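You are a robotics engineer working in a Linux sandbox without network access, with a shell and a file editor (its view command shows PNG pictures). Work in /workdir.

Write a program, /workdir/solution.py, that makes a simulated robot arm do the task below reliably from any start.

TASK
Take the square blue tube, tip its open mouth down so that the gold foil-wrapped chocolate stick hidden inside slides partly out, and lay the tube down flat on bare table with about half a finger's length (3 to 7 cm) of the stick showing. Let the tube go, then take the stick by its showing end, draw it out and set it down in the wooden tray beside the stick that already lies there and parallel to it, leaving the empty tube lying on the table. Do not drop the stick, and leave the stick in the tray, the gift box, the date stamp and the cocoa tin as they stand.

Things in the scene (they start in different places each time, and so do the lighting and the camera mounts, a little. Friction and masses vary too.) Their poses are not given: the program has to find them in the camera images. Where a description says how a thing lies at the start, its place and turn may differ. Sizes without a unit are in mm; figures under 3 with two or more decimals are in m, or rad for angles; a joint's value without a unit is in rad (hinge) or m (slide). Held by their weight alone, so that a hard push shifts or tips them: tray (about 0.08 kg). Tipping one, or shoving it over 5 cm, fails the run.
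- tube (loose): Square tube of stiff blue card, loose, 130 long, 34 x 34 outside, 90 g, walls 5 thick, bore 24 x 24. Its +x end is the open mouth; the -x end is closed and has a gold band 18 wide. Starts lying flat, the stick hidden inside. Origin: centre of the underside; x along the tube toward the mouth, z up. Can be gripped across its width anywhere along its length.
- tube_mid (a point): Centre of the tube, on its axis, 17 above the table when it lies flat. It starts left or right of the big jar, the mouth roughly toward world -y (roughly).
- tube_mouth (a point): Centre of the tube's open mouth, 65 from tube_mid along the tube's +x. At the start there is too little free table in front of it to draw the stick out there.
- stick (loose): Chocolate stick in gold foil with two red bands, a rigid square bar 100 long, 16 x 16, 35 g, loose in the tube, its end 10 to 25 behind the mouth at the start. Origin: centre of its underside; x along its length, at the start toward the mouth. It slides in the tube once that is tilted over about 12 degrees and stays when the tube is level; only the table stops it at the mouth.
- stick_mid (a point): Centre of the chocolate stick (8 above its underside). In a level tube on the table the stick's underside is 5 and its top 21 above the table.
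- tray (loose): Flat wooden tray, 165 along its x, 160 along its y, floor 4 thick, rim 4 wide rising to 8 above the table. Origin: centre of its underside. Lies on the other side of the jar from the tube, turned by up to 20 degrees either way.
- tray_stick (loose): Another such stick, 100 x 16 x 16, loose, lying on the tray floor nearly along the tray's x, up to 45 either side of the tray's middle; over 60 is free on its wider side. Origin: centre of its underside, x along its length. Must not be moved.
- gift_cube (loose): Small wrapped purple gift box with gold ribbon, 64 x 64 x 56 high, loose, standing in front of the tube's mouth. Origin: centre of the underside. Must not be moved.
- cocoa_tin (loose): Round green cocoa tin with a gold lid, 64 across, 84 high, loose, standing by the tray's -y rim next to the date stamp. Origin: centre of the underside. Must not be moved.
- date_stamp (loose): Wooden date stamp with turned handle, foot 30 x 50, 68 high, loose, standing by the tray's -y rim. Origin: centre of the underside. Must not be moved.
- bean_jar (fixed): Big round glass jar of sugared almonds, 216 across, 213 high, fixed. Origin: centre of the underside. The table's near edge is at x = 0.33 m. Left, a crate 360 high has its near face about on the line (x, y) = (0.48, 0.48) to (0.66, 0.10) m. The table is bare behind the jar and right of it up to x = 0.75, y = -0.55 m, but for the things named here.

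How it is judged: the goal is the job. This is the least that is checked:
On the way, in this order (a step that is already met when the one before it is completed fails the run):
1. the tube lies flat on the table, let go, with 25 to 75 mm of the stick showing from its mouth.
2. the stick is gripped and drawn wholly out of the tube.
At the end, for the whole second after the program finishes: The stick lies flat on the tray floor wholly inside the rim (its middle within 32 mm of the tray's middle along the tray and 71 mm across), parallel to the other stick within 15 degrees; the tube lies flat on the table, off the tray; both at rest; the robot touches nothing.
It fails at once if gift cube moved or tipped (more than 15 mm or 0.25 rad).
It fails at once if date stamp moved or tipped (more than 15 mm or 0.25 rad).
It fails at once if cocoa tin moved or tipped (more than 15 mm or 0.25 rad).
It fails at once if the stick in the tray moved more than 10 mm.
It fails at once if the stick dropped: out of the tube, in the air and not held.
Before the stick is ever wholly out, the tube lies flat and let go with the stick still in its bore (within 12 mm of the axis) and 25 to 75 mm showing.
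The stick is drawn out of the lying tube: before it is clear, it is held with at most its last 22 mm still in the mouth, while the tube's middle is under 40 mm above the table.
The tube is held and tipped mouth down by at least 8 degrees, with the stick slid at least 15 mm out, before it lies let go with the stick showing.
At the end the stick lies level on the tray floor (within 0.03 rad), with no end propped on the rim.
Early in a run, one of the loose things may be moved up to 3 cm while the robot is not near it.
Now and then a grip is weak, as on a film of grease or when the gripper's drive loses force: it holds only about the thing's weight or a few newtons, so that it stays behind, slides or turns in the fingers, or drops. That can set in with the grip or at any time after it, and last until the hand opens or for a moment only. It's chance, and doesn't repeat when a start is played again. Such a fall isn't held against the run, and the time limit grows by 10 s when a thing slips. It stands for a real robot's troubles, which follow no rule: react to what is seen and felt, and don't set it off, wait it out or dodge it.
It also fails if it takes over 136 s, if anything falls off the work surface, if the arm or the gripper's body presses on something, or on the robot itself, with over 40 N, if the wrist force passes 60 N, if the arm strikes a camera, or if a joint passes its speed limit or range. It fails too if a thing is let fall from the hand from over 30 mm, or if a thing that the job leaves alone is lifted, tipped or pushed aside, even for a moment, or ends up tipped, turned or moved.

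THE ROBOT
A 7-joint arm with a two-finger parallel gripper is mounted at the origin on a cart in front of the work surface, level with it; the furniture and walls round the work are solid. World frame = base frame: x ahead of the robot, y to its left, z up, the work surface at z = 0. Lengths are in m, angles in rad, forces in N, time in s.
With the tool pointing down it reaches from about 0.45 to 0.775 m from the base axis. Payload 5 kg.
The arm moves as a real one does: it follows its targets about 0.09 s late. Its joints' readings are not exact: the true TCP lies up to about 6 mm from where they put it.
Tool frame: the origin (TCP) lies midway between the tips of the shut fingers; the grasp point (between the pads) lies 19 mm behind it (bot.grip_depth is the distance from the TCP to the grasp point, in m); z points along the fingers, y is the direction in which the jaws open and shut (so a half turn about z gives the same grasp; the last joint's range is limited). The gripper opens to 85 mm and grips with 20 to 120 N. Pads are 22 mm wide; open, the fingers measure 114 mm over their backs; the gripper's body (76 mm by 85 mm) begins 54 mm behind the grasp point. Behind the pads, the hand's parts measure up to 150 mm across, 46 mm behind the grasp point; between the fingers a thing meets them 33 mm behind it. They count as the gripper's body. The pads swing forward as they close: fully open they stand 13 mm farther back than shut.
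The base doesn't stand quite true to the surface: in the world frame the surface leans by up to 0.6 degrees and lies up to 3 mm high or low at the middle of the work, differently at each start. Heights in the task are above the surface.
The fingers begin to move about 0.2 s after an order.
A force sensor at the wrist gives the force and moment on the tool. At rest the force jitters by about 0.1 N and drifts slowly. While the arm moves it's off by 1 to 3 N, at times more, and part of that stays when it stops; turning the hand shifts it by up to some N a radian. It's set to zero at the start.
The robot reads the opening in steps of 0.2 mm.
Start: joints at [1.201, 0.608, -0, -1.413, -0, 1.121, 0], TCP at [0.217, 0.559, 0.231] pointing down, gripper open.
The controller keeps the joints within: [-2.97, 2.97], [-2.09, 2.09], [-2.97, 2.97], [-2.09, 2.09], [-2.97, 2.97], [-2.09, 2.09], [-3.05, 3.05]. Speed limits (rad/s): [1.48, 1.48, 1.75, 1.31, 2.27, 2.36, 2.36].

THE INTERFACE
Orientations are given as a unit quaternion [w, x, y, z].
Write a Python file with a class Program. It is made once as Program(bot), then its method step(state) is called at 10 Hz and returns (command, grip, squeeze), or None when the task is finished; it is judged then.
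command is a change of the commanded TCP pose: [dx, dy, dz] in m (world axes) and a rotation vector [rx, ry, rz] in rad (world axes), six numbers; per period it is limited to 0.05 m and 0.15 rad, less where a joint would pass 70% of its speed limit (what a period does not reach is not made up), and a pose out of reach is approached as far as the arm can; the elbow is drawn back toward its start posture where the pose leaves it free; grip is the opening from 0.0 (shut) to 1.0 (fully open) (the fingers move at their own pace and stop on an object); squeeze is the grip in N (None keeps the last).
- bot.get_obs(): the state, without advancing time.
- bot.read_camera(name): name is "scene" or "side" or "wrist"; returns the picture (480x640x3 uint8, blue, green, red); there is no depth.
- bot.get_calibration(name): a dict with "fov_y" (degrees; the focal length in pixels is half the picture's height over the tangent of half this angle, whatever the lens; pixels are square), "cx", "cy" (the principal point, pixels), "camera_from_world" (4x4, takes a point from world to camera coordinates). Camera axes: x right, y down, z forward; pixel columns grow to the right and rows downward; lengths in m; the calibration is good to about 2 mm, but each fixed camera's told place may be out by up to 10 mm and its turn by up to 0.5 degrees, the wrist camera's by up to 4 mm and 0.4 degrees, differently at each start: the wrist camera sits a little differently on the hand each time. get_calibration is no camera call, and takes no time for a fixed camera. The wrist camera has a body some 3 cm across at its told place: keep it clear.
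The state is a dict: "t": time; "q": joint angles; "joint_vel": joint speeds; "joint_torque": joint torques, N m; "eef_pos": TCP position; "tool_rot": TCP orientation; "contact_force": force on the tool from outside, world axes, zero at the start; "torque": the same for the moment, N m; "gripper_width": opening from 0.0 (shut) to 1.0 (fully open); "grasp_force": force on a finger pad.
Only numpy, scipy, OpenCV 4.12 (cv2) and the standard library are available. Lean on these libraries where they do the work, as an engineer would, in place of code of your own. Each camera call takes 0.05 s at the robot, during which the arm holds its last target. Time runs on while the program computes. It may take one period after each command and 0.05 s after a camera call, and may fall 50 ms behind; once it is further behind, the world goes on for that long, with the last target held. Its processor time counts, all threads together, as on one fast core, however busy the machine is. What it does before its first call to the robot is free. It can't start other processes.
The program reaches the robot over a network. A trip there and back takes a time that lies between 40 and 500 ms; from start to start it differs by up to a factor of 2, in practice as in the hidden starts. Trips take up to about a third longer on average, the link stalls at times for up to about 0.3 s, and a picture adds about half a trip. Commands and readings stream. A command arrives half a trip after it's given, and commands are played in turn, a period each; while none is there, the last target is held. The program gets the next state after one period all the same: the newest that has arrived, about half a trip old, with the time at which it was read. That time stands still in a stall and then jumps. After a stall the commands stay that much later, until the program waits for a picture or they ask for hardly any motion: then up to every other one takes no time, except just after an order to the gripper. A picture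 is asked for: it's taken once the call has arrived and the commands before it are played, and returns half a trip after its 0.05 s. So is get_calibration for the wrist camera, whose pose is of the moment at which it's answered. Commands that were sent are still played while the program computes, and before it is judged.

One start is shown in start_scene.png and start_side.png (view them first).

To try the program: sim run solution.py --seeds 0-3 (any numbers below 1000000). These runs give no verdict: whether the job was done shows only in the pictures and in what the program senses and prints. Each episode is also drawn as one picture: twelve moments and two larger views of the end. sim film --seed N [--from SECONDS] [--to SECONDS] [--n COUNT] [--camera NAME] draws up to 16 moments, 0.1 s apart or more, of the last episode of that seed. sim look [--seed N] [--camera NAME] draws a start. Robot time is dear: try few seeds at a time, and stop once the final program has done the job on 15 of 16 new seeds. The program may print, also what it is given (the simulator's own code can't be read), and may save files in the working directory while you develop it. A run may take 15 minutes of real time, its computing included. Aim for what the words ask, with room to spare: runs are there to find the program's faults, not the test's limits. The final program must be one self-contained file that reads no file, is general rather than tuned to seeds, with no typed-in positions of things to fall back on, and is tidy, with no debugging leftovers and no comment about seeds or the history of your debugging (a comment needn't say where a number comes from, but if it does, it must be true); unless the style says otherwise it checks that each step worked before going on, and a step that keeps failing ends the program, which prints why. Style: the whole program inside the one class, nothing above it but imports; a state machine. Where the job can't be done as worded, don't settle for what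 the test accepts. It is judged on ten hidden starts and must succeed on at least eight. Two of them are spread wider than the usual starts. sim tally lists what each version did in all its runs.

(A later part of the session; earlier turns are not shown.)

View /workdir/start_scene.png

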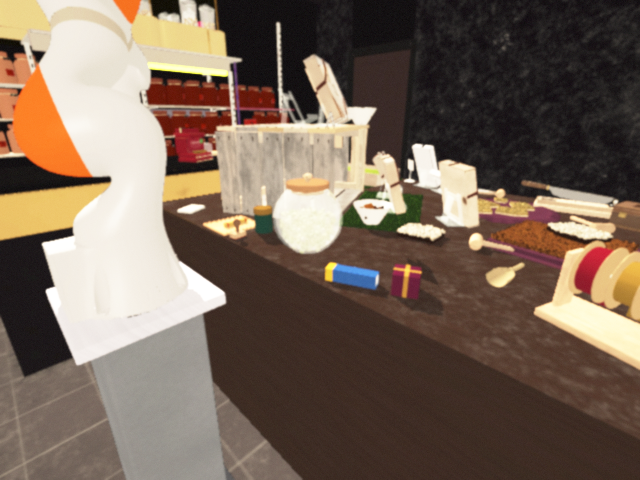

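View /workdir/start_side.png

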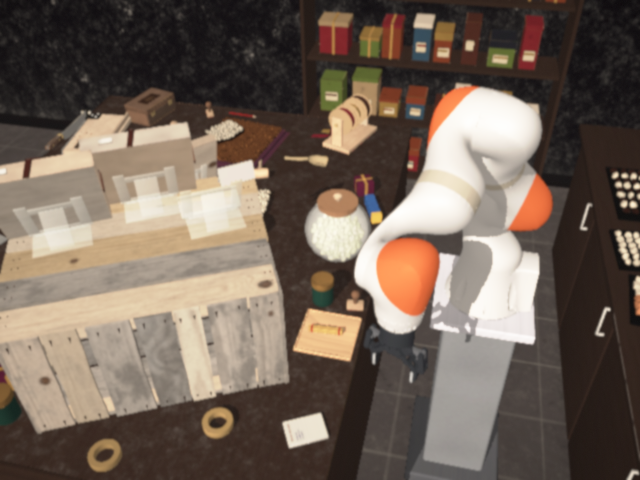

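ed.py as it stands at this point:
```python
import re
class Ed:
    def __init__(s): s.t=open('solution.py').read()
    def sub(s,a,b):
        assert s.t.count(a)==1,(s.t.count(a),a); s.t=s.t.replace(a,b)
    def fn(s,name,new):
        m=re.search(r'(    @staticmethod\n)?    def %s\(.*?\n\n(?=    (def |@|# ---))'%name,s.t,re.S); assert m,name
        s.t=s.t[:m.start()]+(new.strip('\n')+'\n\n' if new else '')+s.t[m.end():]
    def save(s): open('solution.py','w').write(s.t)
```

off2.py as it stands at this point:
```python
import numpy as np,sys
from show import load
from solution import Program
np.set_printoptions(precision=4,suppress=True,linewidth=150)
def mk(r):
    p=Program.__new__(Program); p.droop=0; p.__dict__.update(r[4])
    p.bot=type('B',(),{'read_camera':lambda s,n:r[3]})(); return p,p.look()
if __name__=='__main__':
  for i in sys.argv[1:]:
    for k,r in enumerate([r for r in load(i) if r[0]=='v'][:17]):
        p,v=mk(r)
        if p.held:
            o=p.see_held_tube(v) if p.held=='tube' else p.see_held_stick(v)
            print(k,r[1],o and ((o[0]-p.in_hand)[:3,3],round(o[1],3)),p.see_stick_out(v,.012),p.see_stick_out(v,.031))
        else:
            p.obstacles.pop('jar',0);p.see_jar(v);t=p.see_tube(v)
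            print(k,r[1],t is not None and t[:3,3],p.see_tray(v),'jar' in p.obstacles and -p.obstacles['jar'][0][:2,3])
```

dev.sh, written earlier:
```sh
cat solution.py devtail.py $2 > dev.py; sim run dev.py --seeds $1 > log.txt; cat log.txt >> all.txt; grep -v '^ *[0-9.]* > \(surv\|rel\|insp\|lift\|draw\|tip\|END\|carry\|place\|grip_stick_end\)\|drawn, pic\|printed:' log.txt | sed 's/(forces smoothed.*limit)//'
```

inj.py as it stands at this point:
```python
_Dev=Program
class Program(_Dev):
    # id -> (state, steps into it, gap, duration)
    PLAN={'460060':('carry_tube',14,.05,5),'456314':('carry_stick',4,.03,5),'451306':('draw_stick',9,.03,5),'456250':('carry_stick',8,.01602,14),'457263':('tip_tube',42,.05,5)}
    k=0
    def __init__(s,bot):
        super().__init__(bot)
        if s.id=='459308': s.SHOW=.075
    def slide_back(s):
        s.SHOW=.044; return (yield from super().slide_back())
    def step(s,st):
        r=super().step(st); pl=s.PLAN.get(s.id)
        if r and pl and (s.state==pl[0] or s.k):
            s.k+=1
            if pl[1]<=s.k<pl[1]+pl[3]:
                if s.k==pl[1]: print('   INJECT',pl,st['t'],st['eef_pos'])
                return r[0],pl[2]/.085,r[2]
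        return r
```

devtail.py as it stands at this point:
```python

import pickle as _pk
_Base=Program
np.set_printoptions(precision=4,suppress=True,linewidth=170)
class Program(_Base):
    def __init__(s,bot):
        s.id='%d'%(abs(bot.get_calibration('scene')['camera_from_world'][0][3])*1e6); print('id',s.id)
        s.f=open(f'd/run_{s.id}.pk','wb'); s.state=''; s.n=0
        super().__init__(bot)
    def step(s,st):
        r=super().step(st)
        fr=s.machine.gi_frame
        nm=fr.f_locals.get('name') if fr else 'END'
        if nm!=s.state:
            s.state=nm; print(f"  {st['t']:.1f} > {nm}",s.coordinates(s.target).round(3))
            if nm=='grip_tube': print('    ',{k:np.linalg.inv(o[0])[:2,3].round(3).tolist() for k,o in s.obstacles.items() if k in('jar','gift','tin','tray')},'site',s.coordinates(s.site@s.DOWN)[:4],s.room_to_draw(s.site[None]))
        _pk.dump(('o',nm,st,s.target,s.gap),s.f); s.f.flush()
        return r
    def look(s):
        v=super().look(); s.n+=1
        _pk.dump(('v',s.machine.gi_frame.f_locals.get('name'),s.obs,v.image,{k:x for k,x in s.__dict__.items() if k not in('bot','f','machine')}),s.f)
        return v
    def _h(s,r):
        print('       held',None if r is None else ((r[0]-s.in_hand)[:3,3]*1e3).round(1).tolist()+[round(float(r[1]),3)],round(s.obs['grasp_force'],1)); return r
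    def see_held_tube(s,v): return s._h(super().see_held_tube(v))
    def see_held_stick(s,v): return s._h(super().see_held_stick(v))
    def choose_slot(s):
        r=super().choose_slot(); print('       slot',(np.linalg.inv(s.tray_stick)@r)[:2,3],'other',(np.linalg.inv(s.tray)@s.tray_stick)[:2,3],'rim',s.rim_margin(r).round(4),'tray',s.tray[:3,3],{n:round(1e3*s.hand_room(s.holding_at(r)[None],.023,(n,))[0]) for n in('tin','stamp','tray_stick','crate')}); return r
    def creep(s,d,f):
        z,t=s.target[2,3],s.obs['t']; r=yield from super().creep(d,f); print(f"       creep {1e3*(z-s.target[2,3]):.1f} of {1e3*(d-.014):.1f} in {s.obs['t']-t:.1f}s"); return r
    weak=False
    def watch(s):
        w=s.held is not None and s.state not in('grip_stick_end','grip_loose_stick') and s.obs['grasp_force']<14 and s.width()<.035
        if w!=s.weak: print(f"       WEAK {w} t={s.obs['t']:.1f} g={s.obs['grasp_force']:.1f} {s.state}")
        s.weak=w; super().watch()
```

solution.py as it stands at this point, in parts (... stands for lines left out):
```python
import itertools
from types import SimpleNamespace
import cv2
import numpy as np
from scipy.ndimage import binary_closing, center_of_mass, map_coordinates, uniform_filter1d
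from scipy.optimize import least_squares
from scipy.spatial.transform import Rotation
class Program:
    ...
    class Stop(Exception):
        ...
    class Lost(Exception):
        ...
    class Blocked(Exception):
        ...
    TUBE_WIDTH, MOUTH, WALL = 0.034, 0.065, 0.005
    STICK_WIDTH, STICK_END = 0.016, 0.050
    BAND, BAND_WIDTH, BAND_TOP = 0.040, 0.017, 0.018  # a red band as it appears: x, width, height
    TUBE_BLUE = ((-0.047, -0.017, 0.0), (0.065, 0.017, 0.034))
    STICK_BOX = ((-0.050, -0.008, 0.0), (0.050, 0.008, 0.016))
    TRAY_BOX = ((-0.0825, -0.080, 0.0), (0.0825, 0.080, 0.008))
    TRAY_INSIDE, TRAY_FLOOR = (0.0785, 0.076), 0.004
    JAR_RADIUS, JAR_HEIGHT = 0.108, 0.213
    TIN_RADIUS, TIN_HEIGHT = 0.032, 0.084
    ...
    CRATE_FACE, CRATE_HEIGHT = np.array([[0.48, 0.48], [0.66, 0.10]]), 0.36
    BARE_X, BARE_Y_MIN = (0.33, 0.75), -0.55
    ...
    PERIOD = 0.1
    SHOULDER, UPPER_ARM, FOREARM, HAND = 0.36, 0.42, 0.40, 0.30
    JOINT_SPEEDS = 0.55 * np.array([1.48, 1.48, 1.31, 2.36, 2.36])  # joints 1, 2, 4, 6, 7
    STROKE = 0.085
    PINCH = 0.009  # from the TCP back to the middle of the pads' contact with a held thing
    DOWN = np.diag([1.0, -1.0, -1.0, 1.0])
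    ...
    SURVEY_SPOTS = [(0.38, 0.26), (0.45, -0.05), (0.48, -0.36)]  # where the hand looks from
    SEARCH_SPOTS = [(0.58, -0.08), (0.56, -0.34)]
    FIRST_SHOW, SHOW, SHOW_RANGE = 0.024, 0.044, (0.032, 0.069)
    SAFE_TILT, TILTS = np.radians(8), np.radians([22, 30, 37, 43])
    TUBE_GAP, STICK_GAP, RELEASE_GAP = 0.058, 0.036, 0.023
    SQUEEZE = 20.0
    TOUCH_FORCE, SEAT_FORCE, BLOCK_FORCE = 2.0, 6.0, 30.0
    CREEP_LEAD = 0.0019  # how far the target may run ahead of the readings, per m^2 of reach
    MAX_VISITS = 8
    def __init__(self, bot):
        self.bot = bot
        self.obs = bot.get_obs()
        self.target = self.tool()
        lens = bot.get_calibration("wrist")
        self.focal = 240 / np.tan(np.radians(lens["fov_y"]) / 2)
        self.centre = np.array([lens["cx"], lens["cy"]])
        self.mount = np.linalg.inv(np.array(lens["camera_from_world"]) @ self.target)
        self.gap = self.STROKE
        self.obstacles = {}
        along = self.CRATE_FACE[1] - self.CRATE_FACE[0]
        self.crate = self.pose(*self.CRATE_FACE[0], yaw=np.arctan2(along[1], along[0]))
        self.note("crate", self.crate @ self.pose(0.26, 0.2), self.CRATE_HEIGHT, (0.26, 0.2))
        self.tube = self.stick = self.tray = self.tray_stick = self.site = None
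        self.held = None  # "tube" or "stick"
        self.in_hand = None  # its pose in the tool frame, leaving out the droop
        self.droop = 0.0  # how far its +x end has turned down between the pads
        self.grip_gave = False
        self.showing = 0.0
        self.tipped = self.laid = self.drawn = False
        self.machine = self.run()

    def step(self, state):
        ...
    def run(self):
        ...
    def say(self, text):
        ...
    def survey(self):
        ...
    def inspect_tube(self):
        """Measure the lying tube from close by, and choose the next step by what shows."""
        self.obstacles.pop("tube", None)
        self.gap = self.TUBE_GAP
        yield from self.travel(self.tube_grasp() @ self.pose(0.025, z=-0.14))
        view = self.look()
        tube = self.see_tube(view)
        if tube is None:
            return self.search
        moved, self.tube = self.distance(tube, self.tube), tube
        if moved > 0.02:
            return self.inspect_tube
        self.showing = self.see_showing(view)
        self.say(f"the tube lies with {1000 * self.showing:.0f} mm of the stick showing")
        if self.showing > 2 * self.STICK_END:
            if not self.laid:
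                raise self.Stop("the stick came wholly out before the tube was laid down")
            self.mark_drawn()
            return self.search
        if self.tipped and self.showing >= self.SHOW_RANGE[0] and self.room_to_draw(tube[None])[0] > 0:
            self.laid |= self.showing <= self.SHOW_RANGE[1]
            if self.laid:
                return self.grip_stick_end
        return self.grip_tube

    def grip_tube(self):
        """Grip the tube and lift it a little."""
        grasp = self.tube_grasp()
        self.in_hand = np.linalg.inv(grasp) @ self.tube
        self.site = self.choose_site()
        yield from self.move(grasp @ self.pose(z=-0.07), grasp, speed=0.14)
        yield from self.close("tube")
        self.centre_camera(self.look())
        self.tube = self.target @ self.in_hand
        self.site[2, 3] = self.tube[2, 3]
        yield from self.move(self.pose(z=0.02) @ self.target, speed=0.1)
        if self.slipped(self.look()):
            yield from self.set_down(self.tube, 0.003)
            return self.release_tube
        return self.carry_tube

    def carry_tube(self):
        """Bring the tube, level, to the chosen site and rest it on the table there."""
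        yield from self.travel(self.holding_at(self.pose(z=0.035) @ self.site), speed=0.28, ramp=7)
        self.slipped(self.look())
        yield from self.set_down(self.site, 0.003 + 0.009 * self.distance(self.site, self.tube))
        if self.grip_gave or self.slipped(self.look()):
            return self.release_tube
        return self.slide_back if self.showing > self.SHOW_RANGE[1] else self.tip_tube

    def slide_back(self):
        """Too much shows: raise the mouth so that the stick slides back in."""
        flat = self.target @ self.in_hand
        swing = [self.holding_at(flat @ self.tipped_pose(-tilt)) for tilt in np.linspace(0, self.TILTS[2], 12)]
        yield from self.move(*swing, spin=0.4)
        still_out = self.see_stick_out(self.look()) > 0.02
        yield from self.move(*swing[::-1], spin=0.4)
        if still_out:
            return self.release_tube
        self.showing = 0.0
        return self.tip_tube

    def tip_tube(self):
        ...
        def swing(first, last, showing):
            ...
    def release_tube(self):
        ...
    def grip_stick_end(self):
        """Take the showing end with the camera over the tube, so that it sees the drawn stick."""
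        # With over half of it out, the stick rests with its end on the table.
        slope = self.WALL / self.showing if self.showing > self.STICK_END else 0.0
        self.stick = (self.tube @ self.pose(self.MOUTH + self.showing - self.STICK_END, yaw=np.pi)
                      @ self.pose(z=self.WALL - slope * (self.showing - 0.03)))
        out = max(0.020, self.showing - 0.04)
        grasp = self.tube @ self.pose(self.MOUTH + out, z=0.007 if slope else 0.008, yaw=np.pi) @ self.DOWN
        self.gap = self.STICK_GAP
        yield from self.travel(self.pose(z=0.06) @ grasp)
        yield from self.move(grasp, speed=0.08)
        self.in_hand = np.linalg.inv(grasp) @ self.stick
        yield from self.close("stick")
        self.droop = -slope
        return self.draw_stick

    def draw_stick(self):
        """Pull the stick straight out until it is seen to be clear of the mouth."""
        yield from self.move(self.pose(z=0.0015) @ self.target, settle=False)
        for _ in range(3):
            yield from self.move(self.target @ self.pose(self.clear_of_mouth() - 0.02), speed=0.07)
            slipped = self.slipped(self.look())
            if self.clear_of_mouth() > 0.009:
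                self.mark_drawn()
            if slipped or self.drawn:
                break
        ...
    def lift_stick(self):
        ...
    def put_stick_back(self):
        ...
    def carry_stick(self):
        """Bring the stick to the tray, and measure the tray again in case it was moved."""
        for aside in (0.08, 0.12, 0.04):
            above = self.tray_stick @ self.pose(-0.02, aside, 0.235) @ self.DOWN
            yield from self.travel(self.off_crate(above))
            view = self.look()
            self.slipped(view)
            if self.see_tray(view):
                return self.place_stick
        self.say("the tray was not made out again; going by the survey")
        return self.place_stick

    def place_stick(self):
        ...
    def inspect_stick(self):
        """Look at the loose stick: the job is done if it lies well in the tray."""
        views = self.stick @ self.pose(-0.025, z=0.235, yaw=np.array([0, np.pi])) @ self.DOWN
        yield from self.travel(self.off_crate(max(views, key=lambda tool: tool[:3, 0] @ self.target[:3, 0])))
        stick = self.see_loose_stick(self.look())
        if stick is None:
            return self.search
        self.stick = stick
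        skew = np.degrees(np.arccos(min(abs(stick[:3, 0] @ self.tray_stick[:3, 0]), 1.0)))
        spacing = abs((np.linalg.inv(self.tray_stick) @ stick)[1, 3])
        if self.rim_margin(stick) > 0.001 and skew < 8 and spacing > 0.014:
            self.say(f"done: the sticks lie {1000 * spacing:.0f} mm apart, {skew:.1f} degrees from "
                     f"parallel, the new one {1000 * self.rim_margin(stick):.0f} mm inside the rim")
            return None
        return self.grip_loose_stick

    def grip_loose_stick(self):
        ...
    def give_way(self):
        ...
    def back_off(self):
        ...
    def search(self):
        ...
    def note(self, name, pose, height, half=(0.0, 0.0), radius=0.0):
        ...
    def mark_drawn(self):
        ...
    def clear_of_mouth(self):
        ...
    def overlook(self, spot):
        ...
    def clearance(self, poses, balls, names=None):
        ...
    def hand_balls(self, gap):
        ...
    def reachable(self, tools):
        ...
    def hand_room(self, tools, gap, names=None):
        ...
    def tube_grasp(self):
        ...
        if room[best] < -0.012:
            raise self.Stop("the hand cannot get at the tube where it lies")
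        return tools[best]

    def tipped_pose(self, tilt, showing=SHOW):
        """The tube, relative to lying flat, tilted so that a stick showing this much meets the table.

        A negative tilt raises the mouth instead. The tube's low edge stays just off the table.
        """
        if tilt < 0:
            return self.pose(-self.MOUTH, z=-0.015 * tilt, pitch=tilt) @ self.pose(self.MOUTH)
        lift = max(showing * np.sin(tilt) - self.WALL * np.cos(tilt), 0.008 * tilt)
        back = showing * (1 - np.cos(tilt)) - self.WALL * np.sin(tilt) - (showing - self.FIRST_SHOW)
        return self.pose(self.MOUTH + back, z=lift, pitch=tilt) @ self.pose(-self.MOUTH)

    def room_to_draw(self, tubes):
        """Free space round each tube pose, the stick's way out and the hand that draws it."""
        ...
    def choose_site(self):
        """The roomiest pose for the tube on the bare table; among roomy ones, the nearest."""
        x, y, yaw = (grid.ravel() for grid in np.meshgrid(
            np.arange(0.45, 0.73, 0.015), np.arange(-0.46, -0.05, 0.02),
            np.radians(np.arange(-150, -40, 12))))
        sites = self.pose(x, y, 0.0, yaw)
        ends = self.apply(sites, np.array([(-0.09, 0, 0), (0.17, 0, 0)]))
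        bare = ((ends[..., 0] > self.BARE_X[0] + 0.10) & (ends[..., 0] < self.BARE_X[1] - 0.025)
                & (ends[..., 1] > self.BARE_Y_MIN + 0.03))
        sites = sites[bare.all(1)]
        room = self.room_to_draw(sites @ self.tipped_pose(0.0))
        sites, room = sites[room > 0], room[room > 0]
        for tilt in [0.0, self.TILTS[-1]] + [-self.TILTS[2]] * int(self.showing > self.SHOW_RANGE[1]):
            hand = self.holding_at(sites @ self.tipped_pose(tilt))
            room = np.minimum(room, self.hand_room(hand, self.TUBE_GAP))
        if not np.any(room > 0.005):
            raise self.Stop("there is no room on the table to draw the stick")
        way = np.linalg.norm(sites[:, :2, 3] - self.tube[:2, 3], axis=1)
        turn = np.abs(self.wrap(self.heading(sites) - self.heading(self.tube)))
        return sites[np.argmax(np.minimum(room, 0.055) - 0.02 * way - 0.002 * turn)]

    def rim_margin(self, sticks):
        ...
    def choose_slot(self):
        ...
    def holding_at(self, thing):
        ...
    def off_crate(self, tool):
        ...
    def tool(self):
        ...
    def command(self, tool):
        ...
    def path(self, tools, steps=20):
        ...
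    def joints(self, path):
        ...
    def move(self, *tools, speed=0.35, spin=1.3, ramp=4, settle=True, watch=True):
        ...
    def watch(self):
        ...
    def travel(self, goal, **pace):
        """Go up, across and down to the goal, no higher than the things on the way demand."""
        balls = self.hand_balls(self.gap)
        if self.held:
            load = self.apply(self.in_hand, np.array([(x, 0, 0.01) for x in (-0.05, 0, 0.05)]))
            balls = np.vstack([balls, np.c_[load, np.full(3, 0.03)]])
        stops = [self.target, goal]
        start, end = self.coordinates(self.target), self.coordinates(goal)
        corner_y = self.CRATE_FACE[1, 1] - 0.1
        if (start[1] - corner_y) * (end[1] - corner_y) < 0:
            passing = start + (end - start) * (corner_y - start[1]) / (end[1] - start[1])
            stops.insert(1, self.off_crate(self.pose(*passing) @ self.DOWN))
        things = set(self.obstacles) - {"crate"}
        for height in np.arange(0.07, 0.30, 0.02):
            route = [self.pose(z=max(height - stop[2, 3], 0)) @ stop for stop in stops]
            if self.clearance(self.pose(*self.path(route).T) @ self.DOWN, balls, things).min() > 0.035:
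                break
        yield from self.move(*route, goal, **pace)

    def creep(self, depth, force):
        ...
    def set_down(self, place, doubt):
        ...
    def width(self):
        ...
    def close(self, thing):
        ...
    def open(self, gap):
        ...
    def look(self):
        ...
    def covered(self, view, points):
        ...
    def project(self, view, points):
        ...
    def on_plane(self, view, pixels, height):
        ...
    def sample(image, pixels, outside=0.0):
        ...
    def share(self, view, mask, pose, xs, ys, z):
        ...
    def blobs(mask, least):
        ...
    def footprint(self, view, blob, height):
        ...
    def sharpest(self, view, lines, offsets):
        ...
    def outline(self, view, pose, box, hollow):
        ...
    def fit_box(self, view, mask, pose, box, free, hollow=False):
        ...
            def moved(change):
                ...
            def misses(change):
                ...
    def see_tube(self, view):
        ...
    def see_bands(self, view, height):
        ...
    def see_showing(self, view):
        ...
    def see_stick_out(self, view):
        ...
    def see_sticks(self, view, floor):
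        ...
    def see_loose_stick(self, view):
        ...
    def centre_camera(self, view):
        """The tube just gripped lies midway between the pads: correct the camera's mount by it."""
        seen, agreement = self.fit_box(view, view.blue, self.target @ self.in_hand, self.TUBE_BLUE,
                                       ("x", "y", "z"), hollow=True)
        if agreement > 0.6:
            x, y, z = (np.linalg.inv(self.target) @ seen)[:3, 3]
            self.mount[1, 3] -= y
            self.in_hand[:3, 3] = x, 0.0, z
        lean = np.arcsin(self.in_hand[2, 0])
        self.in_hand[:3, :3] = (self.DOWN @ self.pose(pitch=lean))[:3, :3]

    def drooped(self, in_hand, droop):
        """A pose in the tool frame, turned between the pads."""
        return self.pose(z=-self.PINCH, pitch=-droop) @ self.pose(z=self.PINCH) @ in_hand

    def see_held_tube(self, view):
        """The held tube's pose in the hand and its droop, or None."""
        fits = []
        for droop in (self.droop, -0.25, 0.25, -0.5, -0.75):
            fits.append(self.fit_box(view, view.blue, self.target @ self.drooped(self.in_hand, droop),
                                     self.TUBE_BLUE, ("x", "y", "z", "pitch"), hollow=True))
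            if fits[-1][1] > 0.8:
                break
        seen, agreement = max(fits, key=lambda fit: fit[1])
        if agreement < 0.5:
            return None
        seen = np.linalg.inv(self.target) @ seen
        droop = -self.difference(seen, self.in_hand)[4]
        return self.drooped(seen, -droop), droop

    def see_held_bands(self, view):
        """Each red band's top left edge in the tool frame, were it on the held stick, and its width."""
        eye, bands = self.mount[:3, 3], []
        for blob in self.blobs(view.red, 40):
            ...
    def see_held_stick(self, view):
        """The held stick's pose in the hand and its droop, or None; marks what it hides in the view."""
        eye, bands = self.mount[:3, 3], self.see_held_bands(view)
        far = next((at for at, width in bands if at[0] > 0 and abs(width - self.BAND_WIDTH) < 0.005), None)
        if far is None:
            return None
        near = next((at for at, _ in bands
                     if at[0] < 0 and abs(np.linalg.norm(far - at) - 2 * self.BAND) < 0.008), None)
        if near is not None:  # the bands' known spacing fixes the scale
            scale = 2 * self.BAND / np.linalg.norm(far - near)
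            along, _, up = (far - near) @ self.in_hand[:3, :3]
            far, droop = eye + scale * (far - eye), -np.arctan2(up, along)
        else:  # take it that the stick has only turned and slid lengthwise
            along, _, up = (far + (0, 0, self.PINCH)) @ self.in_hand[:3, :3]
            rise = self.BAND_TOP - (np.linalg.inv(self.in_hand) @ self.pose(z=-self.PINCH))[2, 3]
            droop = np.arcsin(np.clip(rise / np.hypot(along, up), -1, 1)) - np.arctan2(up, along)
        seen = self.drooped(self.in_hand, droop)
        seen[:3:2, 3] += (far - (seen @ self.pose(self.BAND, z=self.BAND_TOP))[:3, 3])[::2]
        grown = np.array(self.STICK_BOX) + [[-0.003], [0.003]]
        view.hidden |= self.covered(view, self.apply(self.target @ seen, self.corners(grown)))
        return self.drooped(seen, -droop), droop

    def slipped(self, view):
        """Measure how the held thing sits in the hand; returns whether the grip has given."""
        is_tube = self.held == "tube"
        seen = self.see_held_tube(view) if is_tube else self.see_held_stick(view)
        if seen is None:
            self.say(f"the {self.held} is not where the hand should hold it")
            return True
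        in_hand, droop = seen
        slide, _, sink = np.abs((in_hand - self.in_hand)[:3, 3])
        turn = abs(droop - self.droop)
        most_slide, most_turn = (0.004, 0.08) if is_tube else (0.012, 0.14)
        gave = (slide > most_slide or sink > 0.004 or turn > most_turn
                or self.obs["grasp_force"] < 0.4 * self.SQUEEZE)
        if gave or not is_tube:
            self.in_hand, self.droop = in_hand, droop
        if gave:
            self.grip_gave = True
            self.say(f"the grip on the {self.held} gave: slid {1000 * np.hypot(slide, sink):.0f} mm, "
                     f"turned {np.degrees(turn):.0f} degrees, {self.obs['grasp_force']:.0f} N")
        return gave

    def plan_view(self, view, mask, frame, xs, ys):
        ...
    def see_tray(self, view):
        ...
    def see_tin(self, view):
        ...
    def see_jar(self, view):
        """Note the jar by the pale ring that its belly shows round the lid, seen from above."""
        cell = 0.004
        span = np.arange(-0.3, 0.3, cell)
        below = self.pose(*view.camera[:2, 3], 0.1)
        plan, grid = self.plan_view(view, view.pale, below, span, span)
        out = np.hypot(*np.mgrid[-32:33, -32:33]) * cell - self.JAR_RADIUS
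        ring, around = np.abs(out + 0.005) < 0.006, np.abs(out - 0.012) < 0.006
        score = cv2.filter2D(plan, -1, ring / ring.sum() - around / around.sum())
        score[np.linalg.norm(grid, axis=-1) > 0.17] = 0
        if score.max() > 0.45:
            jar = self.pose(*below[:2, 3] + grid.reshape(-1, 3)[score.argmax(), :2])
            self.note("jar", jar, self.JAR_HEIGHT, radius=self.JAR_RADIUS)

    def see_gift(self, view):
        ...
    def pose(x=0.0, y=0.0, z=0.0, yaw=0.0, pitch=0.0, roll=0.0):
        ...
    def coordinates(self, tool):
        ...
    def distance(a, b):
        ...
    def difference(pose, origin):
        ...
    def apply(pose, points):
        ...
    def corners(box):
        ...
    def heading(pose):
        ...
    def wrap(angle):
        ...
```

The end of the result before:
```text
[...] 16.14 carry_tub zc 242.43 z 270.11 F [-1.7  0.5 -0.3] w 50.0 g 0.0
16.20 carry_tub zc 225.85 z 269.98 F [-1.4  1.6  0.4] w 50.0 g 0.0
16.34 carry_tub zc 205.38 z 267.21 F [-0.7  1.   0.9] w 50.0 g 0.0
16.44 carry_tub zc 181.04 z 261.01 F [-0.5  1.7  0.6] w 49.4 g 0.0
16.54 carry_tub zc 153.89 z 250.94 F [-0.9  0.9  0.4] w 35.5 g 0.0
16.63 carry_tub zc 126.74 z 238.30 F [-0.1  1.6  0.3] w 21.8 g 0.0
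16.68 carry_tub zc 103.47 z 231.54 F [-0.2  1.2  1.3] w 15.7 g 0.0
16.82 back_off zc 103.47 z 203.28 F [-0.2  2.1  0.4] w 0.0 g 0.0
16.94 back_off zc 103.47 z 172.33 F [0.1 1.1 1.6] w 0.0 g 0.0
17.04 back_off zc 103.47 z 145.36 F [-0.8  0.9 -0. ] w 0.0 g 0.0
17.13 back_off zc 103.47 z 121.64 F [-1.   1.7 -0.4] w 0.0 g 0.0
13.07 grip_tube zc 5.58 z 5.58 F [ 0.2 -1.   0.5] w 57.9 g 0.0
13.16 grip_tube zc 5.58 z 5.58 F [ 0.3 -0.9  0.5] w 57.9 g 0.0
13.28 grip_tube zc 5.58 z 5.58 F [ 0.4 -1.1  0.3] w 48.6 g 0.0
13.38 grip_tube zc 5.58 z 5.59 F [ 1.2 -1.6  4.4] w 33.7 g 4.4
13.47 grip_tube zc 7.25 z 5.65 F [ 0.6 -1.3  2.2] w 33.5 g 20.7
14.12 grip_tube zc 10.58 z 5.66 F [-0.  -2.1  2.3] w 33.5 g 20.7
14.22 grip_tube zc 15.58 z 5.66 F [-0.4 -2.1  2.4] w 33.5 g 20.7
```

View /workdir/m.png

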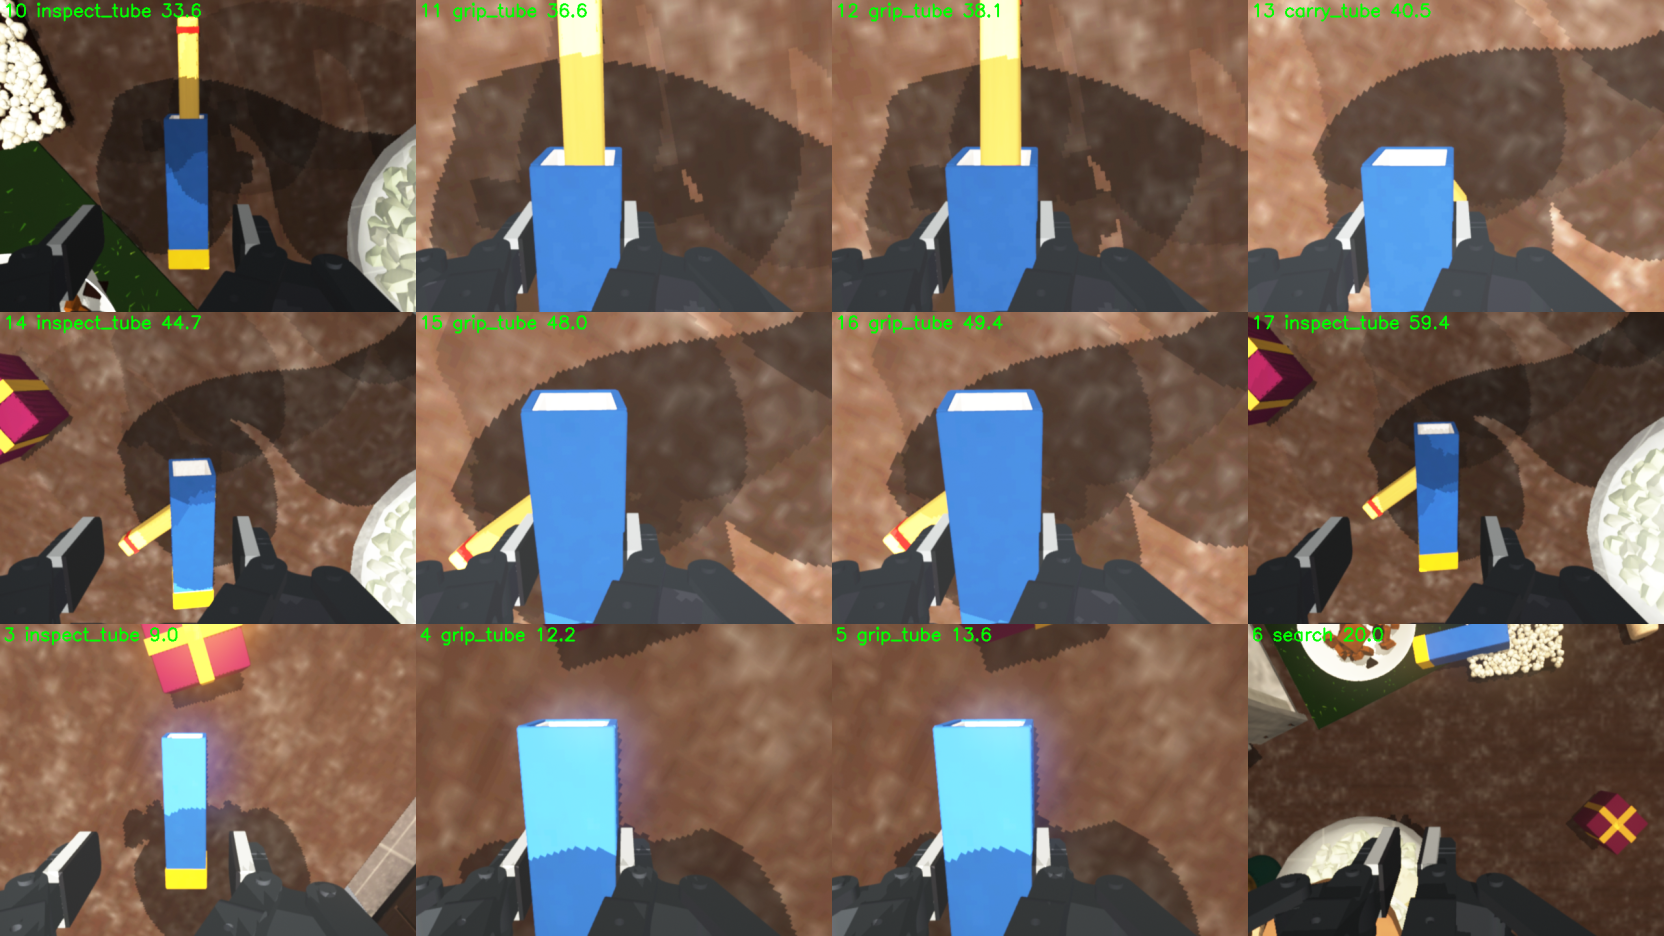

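```bash
cd /workdir; cat > e8.py <<'E'
from ed import Ed
e=Ed()
e.fn('slide_back','')
e.sub("        return self.slide_back if self.showing > self.SHOW_RANGE[1] else self.tip_tube","        return self.tip_tube")
e.sub('''        A negative tilt raises the mouth instead. The tube's low edge stays just off the table.
        """
        if tilt < 0:
            return self.pose(-self.MOUTH, z=-0.015 * tilt, pitch=tilt) @ self.pose(self.MOUTH)
''','''        At small tilts the mouth's low edge stays just off the table.
        """
''')
e.sub("[0.0, self.TILTS[-1]] + [-self.TILTS[2]] * int(self.showing > self.SHOW_RANGE[1])","(0.0, self.TILTS[-1])")
e.sub('''        if self.tipped and self.showing >= self.SHOW_RANGE[0] and self.room_to_draw(tube[None])[0] > 0:
            self.laid |= self.showing <= self.SHOW_RANGE[1]
            if self.laid:
                return self.grip_stick_end
        return self.grip_tube
''','''        can_draw = self.tipped and self.showing >= self.SHOW_RANGE[0] and self.room_to_draw(tube[None])[0] > 0
        self.laid = can_draw and (self.laid or self.showing <= self.SHOW_RANGE[1])
        # A stick that is over half out would fall from a lifted tube: it is pushed in first.
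        return self.grip_stick_end if self.laid or self.showing > self.STICK_END else self.grip_tube
''')
e.sub('''        self.droop = -slope
        return self.draw_stick
''','''        self.droop = -slope
        return self.draw_stick if self.laid else self.push_stick_in

    def push_stick_in(self):
        """Too much shows: slide the stick back, stopping with the pads short of the mouth."""
        to_mouth = (np.linalg.inv(self.tube) @ self.target)[0, 3] - self.MOUTH
        push = min(self.showing - self.SHOW, to_mouth - 0.018)
        eased = self.pose(z=0.001) @ self.target
        yield from self.move(eased, eased @ self.pose(push), speed=0.03)
        yield from self.open(self.STICK_GAP)
        yield from self.move(self.pose(z=0.04) @ self.target, settle=False)
        return self.inspect_tube
''')
e.sub("out = max(0.020, self.showing - 0.04)","out = max(0.020, self.showing - 0.028)")
e.sub('''        moved, self.tube = self.distance(tube, self.tube), tube
        if moved > 0.02:
            return self.inspect_tube
''','''        expected, self.tube = self.tube, tube
        if self.distance(tube, expected) > 0.02:
            return self.inspect_tube
        if self.site is not None and tube[2, 3] - self.site[2, 3] > 0.013:
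            raise self.Stop("the tube is propped on something")
''')
e.sub("np.minimum(room, 0.055) - 0.02 * way","np.minimum(room, 0.04) - 0.03 * way")
e.sub('''        things = set(self.obstacles) - {"crate"}
''','''        loose = set(self.obstacles) - {"crate", "jar"}
''')
e.sub('''            if self.clearance(self.pose(*self.path(route).T) @ self.DOWN, balls, things).min() > 0.035:
''','''            way = self.pose(*self.path(route).T) @ self.DOWN
            if self.clearance(way, balls, loose).min() > 0.03 and self.clearance(way, balls, {"jar"}).min() > 0.012:
''')
e.sub('''        far = next((at for at, width in bands if at[0] > 0 and abs(width - self.BAND_WIDTH) < 0.005), None)''','''        far = next((at for at, width in bands
                    if (at[0] > 0 or at[2] > 0.02) and abs(width - self.BAND_WIDTH) < 0.005), None)''')
e.sub('''should hold it")
''','''should hold it")
            self.grip_gave = True
''')
e.sub('''        self.slipped(self.look())
        yield from self.set_down(self.stick, 0.003)''','''        self.slipped(self.look())
        yield from self.set_down(self.stick, 0.003 + 0.003 * self.grip_gave)''')
e.save()
E
python3 e8.py
sed -i 's/{1e3\*(d-.014):.1f}/{1e3*d:.1f}/' devtail.py
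cat > inj.py <<'E'
_Dev=Program
class Program(_Dev):
    PLAN={'460060':('carry_tube',8,.05,5),'456314':('carry_tube',30,.05,5),'456250':('place_stick',14,.03,5)}
    k=0;did=False
    def __init__(s,bot):
        super().__init__(bot)
        if s.id=='459308': s.SHOW=.075
    def release_tube(s):
        s.SHOW=.044; return (yield from super().release_tube())
    def lift_stick(s):
        if s.id!='452648' or s.did: return (yield from super().lift_stick())
        s.did=True
        yield from s.set_down(s.stick,.003); yield from s.open(.03)
        T=s.target; L=s.pose(z=.003)@T@s.pose(z=-.009,pitch=.65)@s.pose(z=.009)
        yield from s.move(s.pose(z=.006)@T,L); yield from s.close('stick')
        yield from s.move(s.pose(z=.07)@L,s.pose(z=.12)@T)
        return s.carry_stick
    def step(s,st):
        r=super().step(st); pl=s.PLAN.get(s.id)
        if r and pl and (s.state==pl[0] or s.k):
            s.k+=1
            if pl[1]<=s.k<pl[1]+pl[3]:
                if s.k==pl[1]: print('   INJECT',pl,st['t'],st['eef_pos'])
                return r[0],pl[2]/.085,r[2]
        return r
E
sh dev.sh 1,2,4,7,12 inj.py | grep -v "slot\|'tray'"
```

```text
seed 1: ran (85.31 s, 0.92 s of it while the program computed)
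  peaks : {'wrist_N': 21.75, 'joint_speed': 0.55}
    id 460060
    [  8.9 s] the tube lies with 0 mm of the stick showing
      8.9 > grip_tube [ 0.532 -0.333  0.147 -1.057  0.     0.   ]
           held [0.2, 0.1, 0.3, -0.014] 20.0
       INJECT ('carry_tube', 8, 0.05, 5) 14.775 [ 0.5238 -0.3127  0.0523]
           WEAK True t=16.0 g=0.0 carry_tube
    [ 16.1 s] carry_tube: the tube has left the fingers
      16.1 > back_off [ 0.688 -0.208  0.045 -1.78   0.     0.   ]
           WEAK False t=16.9 g=0.0 back_off
    [ 20.3 s] the tube lies with 0 mm of the stick showing
      20.3 > grip_tube [ 0.684 -0.281  0.148 -1.471  0.     0.   ]
           held [-0.1, -0.0, -0.1, 0.004] 20.4
           held [0.0, 0.0, -0.3, 0.005] 20.4
           creep 3.5 of 6.9 in 2.1s
           held [132.0, 2.4, -117.8, -0.14] 22.1
    [ 30.9 s] the grip on the tube gave: slid 177 mm, turned 8 degrees, 22 N
    [ 36.0 s] the tube lies with 0 mm of the stick showing
      36.0 > grip_tube [ 0.684 -0.231  0.147 -1.781  0.     0.   ]
           held [-0.0, 0.0, -0.1, 0.002] 20.3
           held [-0.1, 0.0, -0.1, 0.003] 20.3
           creep 3.0 of 6.0 in 1.8s
           held [-0.1, 0.1, -0.2, 0.003] 21.8
           held [0.2, 0.1, -0.1, 0.002] 20.3
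    [ 57.6 s] the tube lies with 45 mm of the stick showing
           held [-2.5, 0.0, 0.2, 0.021] 23.5
           held [-0.0, 0.0, 0.0, 0.022] 23.5
           held [0.1, 0.0, -0.8, 0.001] 23.5
           held [-0.0, 0.0, 0.1, 0.005] 23.5
           creep 4.7 of 6.0 in 5.1s
    [ 83.4 s] done: the sticks lie 52 mm apart, 0.1 degrees from parallel, the new one 28 mm inside the rim
seed 2: ran (77.58 s, 0.21 s of it while the program computed)
  peaks : {'wrist_N': 18.04, 'joint_speed': 0.6}
    id 456314
    [ 10.9 s] the tube lies with 0 mm of the stick showing
      10.9 > grip_tube [ 0.461  0.258  0.144 -1.77   0.087  0.   ]
           held [-0.4, -0.0, -0.6, 0.021] 20.4
       INJECT ('carry_tube', 30, 0.05, 5) 19.6333 [ 0.5879 -0.0055  0.27  ]
           WEAK True t=20.9 g=0.0 carry_tube
    [ 21.1 s] carry_tube: the tube has left the fingers
      21.1 > back_off [ 0.703 -0.129  0.047 -1.78   0.087  0.   ]
           WEAK False t=22.1 g=0.0 back_off
    [ 24.1 s] the tube lies with 0 mm of the stick showing
      24.1 > grip_tube [ 0.699 -0.153  0.149 -1.787  0.     0.   ]
           held [-0.9, 0.0, -2.1, 0.071] 22.7
           held [-0.9, -0.0, -2.0, 0.072] 22.7
           creep 4.0 of 6.5 in 2.8s
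           held [-0.8, -0.0, -1.8, 0.048] 23.2
           held [-0.7, -0.1, -1.8, 0.052] 22.3
    [ 49.5 s] the tube lies with 43 mm of the stick showing
           held [-4.4, 0.0, 0.5, -0.004] 23.5
           held [-0.0, 0.0, 0.0, -0.003] 23.5
           held [-0.2, 0.0, 0.3, 0.001] 23.5
           held [-0.3, 0.0, 0.9, 0.043] 23.5
           creep 5.1 of 6.0 in 5.4s
    [ 75.5 s] done: the sticks lie 50 mm apart, 0.2 degrees from parallel, the new one 22 mm inside the rim
seed 4: ran (76.87 s, 0.23 s of it while the program computed)
  peaks : {'wrist_N': 29.1, 'joint_speed': 0.59}
    id 456250
    [ 11.6 s] the tube lies with 0 mm of the stick showing
      11.6 > grip_tube [ 0.454  0.275  0.149 -1.869  0.     0.   ]
           held [0.1, 0.0, 0.1, -0.004] 20.0
           held [-0.1, 0.1, 0.0, 0.0] 20.1
           creep 6.9 of 14.8 in 4.6s
           held [-0.1, 0.1, -0.0, 0.002] 21.6
           held [0.0, 0.1, 0.0, 0.003] 20.1
    [ 44.6 s] the tube lies with 45 mm of the stick showing
           WEAK True t=52.6 g=7.0 draw_stick
           WEAK False t=52.8 g=26.5 draw_stick
           held [2.7, 0.0, 6.0, -0.054] 26.4
    [ 53.5 s] the grip on the stick gave: slid 7 mm, turned 3 degrees, 26 N
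      53.5 > put_stick_back [ 0.675 -0.26   0.015  1.361  0.     0.   ]
      56.9 > grip_loose_stick [ 0.676 -0.256  0.233  1.361  0.     0.   ]
           creep 4.0 of 4.0 in 2.6s
           held [0.6, 0.0, 0.0, 0.016] 21.2
           held [-0.4, 0.0, -0.0, 0.036] 21.2
       INJECT ('place_stick', 14, 0.03, 5) 69.9833 [ 0.49   -0.3841  0.1161]
           WEAK True t=70.7 g=0.0 place_stick
           held None 0.0
    [ 70.7 s] the stick is not where the hand should hold it
    [ 71.5 s] place_stick: the stick has left the fingers
      71.5 > back_off [ 0.488 -0.42   0.043 -0.13   0.     0.   ]
           WEAK False t=72.3 g=0.0 back_off
    [ 74.7 s] done: the sticks lie 31 mm apart, 0.3 degrees from parallel, the new one 28 mm inside the rim
seed 7: ran (73.78 s, 0.57 s of it while the program computed)
  peaks : {'wrist_N': 23.01, 'joint_speed': 0.53}
    id 459308
    [  9.3 s] the tube lies with 0 mm of the stick showing
      9.3 > grip_tube [ 0.57  -0.366  0.146 -1.621  0.     0.   ]
           WEAK True t=12.4 g=4.9 grip_tube
           WEAK False t=13.6 g=24.7 grip_tube
           held [-0.0, 0.0, 1.8, -0.025] 24.7
           held [0.0, 0.0, 1.7, -0.025] 24.8
           creep 1.5 of 6.7 in 1.6s
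           held [0.1, 0.1, 1.5, -0.005] 27.2
           held [0.1, 0.0, 1.7, -0.007] 24.9
    [ 33.4 s] the tube lies with 76 mm of the stick showing
      39.5 > push_stick_in [ 0.526 -0.334  0.012  0.528  0.     0.   ]
           WEAK True t=39.6 g=4.8 push_stick_in
           WEAK False t=42.0 g=0.0 push_stick_in
    [ 45.8 s] the tube lies with 51 mm of the stick showing
           held [1.0, 0.0, 2.0, -0.12] 22.5
           held [0.0, -0.0, -0.0, -0.12] 22.5
           held [0.1, 0.0, -0.2, -0.114] 22.5
           held [-0.2, 0.0, 0.3, -0.106] 22.5
           creep 4.5 of 12.0 in 4.8s
    [ 71.9 s] done: the sticks lie 45 mm apart, 0.4 degrees from parallel, the new one 18 mm inside the rim
seed 12: stopped at 59.87 s: the force at the wrist passed 60 N (59.87 s, 0.33 s of it while the program computed)
  peaks : {'wrist_N': 63.0, 'joint_speed': 0.55}
    id 452648
    [ 10.9 s] the tube lies with 0 mm of the stick showing
      10.9 > grip_tube [ 0.444 -0.494  0.15  -1.901  0.     0.   ]
           WEAK True t=14.6 g=0.3 grip_tube
           WEAK False t=14.7 g=20.7 grip_tube
           held [0.1, -0.0, 0.3, -0.008] 20.2
           held [0.0, -0.0, 0.1, -0.0] 20.1
           creep 4.2 of 8.3 in 3.9s
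           held [0.1, 0.0, 0.1, -0.004] 21.8
           held [0.2, -0.0, 0.3, -0.002] 20.1
    [ 39.4 s] the tube lies with 44 mm of the stick showing
           held [3.4, 0.0, -0.7, -0.01] 23.2
           creep 1.8 of 6.0 in 2.1s
           WEAK True t=55.0 g=0.0 lift_stick
           WEAK False t=55.7 g=22.5 lift_stick
5 run
```

```bash
cd /workdir; python3 - <<'E'
from off2 import *
import cv2
print([ (round(r[2]['t'],1),r[1],r[2]['eef_pos'].round(3)) for r in load('452648') if r[0]=='o'][-2:])
r=[r for r in load('460060') if r[0]=='v' and abs(r[2]['t']-30.9)<.2][0]
p,v=mk(r);fb=p.fit_box
def g(*a,**k):
    o=fb(*a,**k);print(p.difference(np.linalg.inv(p.target)@o[0],p.in_hand),o[1]);return o
p.fit_box=g;p.see_held_tube(v)
im=v.image.copy();im[v.blue]=(0,255,0)
cv2.imwrite('m.png',np.hstack([v.image,im]))
E
```

View /workdir/m.png

```text
[(59.6, 'carry_stick', array([ 0.454, -0.261,  0.25 ])), (59.7, 'carry_stick', array([ 0.452, -0.224,  0.25 ]))]
[-0.      0.0001 -0.0003 -0.     -0.0014 -0.    ] 0.7076923076923077
[ 0.2515  0.0006 -0.0483  0.     -0.2601 -0.    ] 0.0
[-0.      0.0001 -0.0003  0.     -0.001  -0.    ] 0.7076923076923077
[-0.0318  0.0002 -0.0388  0.     -0.2104 -0.    ] 0.0
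[ 0.1164  0.0024 -0.1341  0.      0.1403  0.    ] 0.7222222222222222
```

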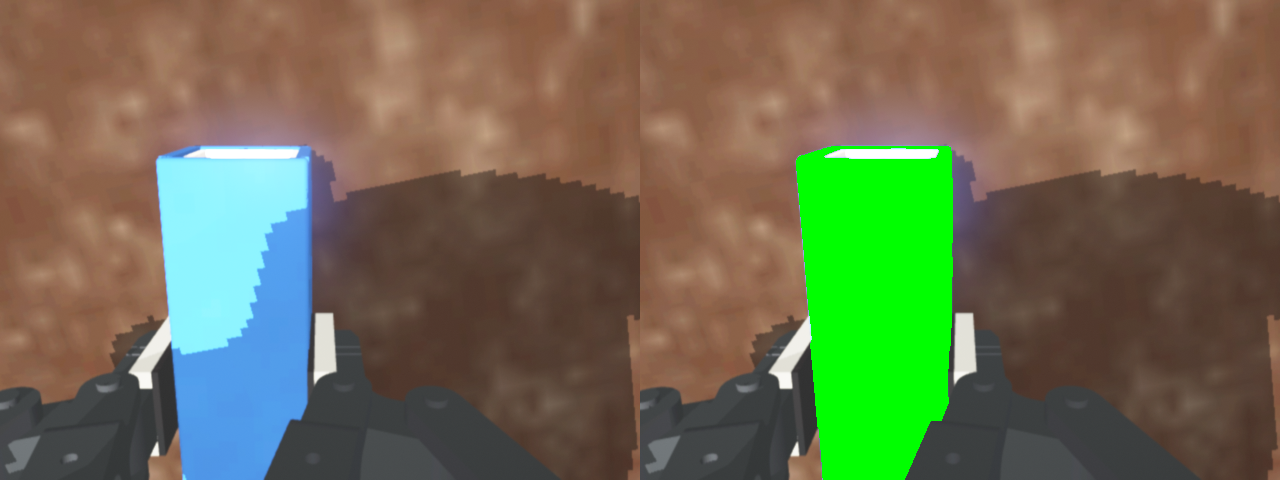

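```bash
cd /workdir; cat > e9.py <<'E'
from ed import Ed
e=Ed()
e.fn('see_held_tube','''
    def see_held_tube(self, view):
        """The held tube's pose in the hand and its droop, or None."""
        for guess in (self.droop, -0.25, 0.25, -0.5, -0.75):
            seen, agreement = self.fit_box(view, view.blue, self.target @ self.drooped(self.in_hand, guess),
                                           self.TUBE_BLUE, ("x", "y", "z", "pitch"), hollow=True)
            seen = np.linalg.inv(self.target) @ seen
            x, y, z = (np.linalg.inv(seen) @ self.pose(z=-self.PINCH))[:3, 3]
            between_pads = abs(x) < self.MOUTH and abs(y) < 0.004 and 0 < z < self.TUBE_WIDTH + 0.012
            if agreement > 0.55 and between_pads:
                droop = -self.difference(seen, self.in_hand)[4]
                return self.drooped(seen, -droop), droop
        return None
''')
e.sub('''        if agreement > 0.6:
            x, y, z = (np.linalg.inv(self.target) @ seen)[:3, 3]''','''        if agreement > 0.55 and self.distance(seen, self.tube) < 0.035:
            x, y, z = (np.linalg.inv(self.target) @ seen)[:3, 3]''')
e.sub('''        corner_y = self.CRATE_FACE[1, 1] - 0.1
        if (start[1] - corner_y) * (end[1] - corner_y) < 0:
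            passing = start + (end - start) * (corner_y - start[1]) / (end[1] - start[1])
            stops.insert(1, self.off_crate(self.pose(*passing) @ self.DOWN))
''','''        # Sides are changed between jar and crate: nothing hangs over the lid or the table's edge there.
        gates = [self.jar[:2, 3] + (0.135, aside) for aside in (-0.04, 0.09)]
        for x, y in gates if start[1] < end[1] else gates[::-1]:
            if (start[1] - y) * (end[1] - y) < 0 and abs(end[1] - start[1]) > 0.15:
                passing = start + (end - start) * (y - start[1]) / (end[1] - start[1])
                stops.insert(-1, self.off_crate(self.pose(max(x, passing[0]), *passing[1:]) @ self.DOWN))
''')
e.sub('''            balls = np.vstack([balls, np.c_[load, np.full(3, 0.03)]])
''','''            hanging = (0, 0, 0.05, 0.02)  # where it would reach if it turned in the fingers
            balls = np.vstack([balls, np.c_[load, np.full(3, 0.03)], hanging])
''')
e.sub('''            jar = self.pose(*below[:2, 3] + grid.reshape(-1, 3)[score.argmax(), :2])
            self.note("jar", jar,''','''            self.jar = self.pose(*below[:2, 3] + grid.reshape(-1, 3)[score.argmax(), :2])
            self.note("jar", self.jar,''')
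e.sub("self.tray_stick = self.site = None","self.tray_stick = self.jar = self.site = None")
e.sub('''            above = self.tray_stick @ self.pose(-0.02, aside, 0.235) @ self.DOWN
            yield from self.travel(self.off_crate(above))
''','''            above = self.off_crate(self.tray_stick @ self.pose(-0.02, aside, 0.225) @ self.DOWN)
            over_jar = self.distance(above, self.jar) < self.JAR_RADIUS + 0.01
            yield from self.travel(self.pose(z=0.06 * over_jar) @ above, speed=0.28)
''')
e.sub('''        views = self.stick @ self.pose(-0.025, z=0.235''','''        views = self.stick @ self.pose(-0.025, z=0.235''')
e.sub('''        self.showing = self.see_showing(view)
''','''        self.showing = self.see_showing(view)
''')
e.save()
E
python3 e9.py; sed -i "s/'460060':('carry_tube',8,.05,5),//" inj.py;  sh dev.sh 12,10,14,15,16,17 inj.py | grep -v "'tray'\|held \["
```

```text
seed 12: ran (97.12 s, 0.25 s of it while the program computed)
  peaks : {'wrist_N': 23.93, 'joint_speed': 0.55}
    id 452648
    [ 10.9 s] the tube lies with 0 mm of the stick showing
      10.9 > grip_tube [ 0.444 -0.494  0.15  -1.901  0.     0.   ]
           WEAK True t=14.6 g=0.3 grip_tube
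           WEAK False t=14.7 g=20.7 grip_tube
           creep 4.2 of 8.3 in 3.8s
    [ 39.0 s] the tube lies with 44 mm of the stick showing
           creep 1.8 of 6.0 in 2.1s
           WEAK True t=54.5 g=0.0 lift_stick
           WEAK False t=55.3 g=22.9 lift_stick
    [ 62.1 s] the grip on the stick gave: slid 6 mm, turned 34 degrees, 22 N
           slot [0.    0.048] other [-0.005  -0.0075] rim 0.0237 tray [0.4384 0.2549 0.0033] {'tin': 105, 'stamp': 72, 'tray_stick': 15, 'crate': 51}
           creep 15.7 of 18.0 in 23.6s
    [ 94.9 s] done: the sticks lie 48 mm apart, 0.6 degrees from parallel, the new one 25 mm inside the rim
seed 10: ran (85.44 s, 0.15 s of it while the program computed)
  peaks : {'wrist_N': 29.82, 'joint_speed': 0.57}
    id 458387
    [ 12.2 s] the tube lies with 0 mm of the stick showing
      12.2 > grip_tube [ 0.413  0.221  0.15  -1.682  0.     0.   ]
           creep 9.0 of 14.4 in 6.7s
    [ 43.9 s] tip_tube: the hand met something
      43.9 > back_off [ 0.707 -0.11   0.008 -1.78   0.     0.   ]
    [ 47.0 s] the tube lies with 45 mm of the stick showing
    [ 56.7 s] the grip on the stick gave: slid 6 mm, turned 2 degrees, 23 N
      56.7 > put_stick_back [ 0.675 -0.257  0.014  1.359  0.     0.   ]
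      60.4 > grip_loose_stick [ 0.675 -0.26   0.232  1.36   0.     0.   ]
           creep 4.0 of 4.0 in 2.9s
           slot [ 0.    -0.048] other [0.0052 0.0291] rim 0.0262 tray [ 0.5729 -0.4295  0.0006] {'tin': 35, 'stamp': 19, 'tray_stick': 14, 'crate': 394}
           creep 3.5 of 6.0 in 2.9s
    [ 83.1 s] done: the sticks lie 46 mm apart, 0.3 degrees from parallel, the new one 27 mm inside the rim
seed 14: ran (74.1 s, 0.24 s of it while the program computed)
  peaks : {'wrist_N': 24.99, 'joint_speed': 0.52}
    id 453168
    [ 10.6 s] the tube lies with 0 mm of the stick showing
      10.6 > grip_tube [ 0.493 -0.332  0.153 -1.334  0.     0.   ]
           creep 3.3 of 9.7 in 3.0s
    [ 40.4 s] the tube lies with 44 mm of the stick showing
           slot [-0.004  0.048] other [ 0.0045 -0.0096] rim 0.0255 tray [0.442  0.2375 0.0005] {'tin': 105, 'stamp': 69, 'tray_stick': 14, 'crate': 62}
           creep 4.6 of 6.0 in 6.9s
    [ 71.8 s] done: the sticks lie 48 mm apart, 0.3 degrees from parallel, the new one 26 mm inside the rim
seed 15: ran (12.99 s, 0.21 s of it while the program computed)
  peaks : {'wrist_N': 5.42, 'joint_speed': 0.57}
    id 460809
    [ 10.9 s] the tube lies with 0 mm of the stick showing
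    [ 10.9 s] stopped in grip_tube: there is no room on the table to draw the stick
seed 16: ran (86.75 s, 0.27 s of it while the program computed)
  peaks : {'wrist_N': 24.26, 'joint_speed': 0.52}
    id 452702
    [ 10.3 s] the tube lies with 0 mm of the stick showing
      10.3 > grip_tube [ 0.553 -0.359  0.152 -1.693  0.     0.   ]
           creep 4.5 of 8.6 in 3.3s
    [ 37.1 s] the tube lies with 42 mm of the stick showing
           held None 23.3
    [ 48.5 s] the stick is not where the hand should hold it
      48.5 > put_stick_back [ 0.631 -0.361  0.04   1.363  0.     0.   ]
           creep 3.0 of 8.0 in 2.7s
      55.9 > grip_loose_stick [ 0.631 -0.36   0.235  1.363  0.     0.   ]
           creep 4.0 of 4.0 in 2.8s
           slot [-0.004 -0.052] other [0.0039 0.0411] rim 0.0264 tray [0.4712 0.2239 0.006 ] {'tin': 43, 'stamp': 27, 'tray_stick': 18, 'crate': 28}
           creep 5.5 of 6.0 in 7.1s
    [ 84.6 s] done: the sticks lie 53 mm apart, 1.3 degrees from parallel, the new one 28 mm inside the rim
seed 17: ran (85.38 s, 0.22 s of it while the program computed)
  peaks : {'wrist_N': 30.25, 'joint_speed': 0.58}
    id 451275
    [ 10.5 s] the tube lies with 0 mm of the stick showing
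      10.5 > grip_tube [ 0.412  0.204  0.155 -1.594  0.     0.   ]
           WEAK True t=13.7 g=6.4 grip_tube
           WEAK False t=14.4 g=19.9 grip_tube
           creep 7.6 of 14.3 in 4.3s
    [ 39.4 s] tip_tube: the hand met something
      39.4 > back_off [ 0.706 -0.116  0.015 -1.78   0.     0.   ]
    [ 42.2 s] the tube lies with 43 mm of the stick showing
    [ 51.1 s] the grip on the stick gave: slid 8 mm, turned 6 degrees, 23 N
      51.1 > put_stick_back [ 0.672 -0.265  0.02   1.355  0.     0.   ]
           creep 11.1 of 14.0 in 6.3s
      61.6 > grip_loose_stick [ 0.674 -0.256  0.238  1.354  0.     0.   ]
           creep 4.0 of 4.0 in 2.3s
           slot [-0.008 -0.048] other [0.0096 0.0294] rim 0.0259 tray [ 0.5392 -0.377   0.004 ] {'tin': 36, 'stamp': 21, 'tray_stick': 15, 'crate': 356}
           creep 6.0 of 6.0 in 3.8s
           creep 0.2 of 5.0 in 1.1s
    [ 83.4 s] done: the sticks lie 49 mm apart, 0.0 degrees from parallel, the new one 27 mm inside the rim
6 run
```

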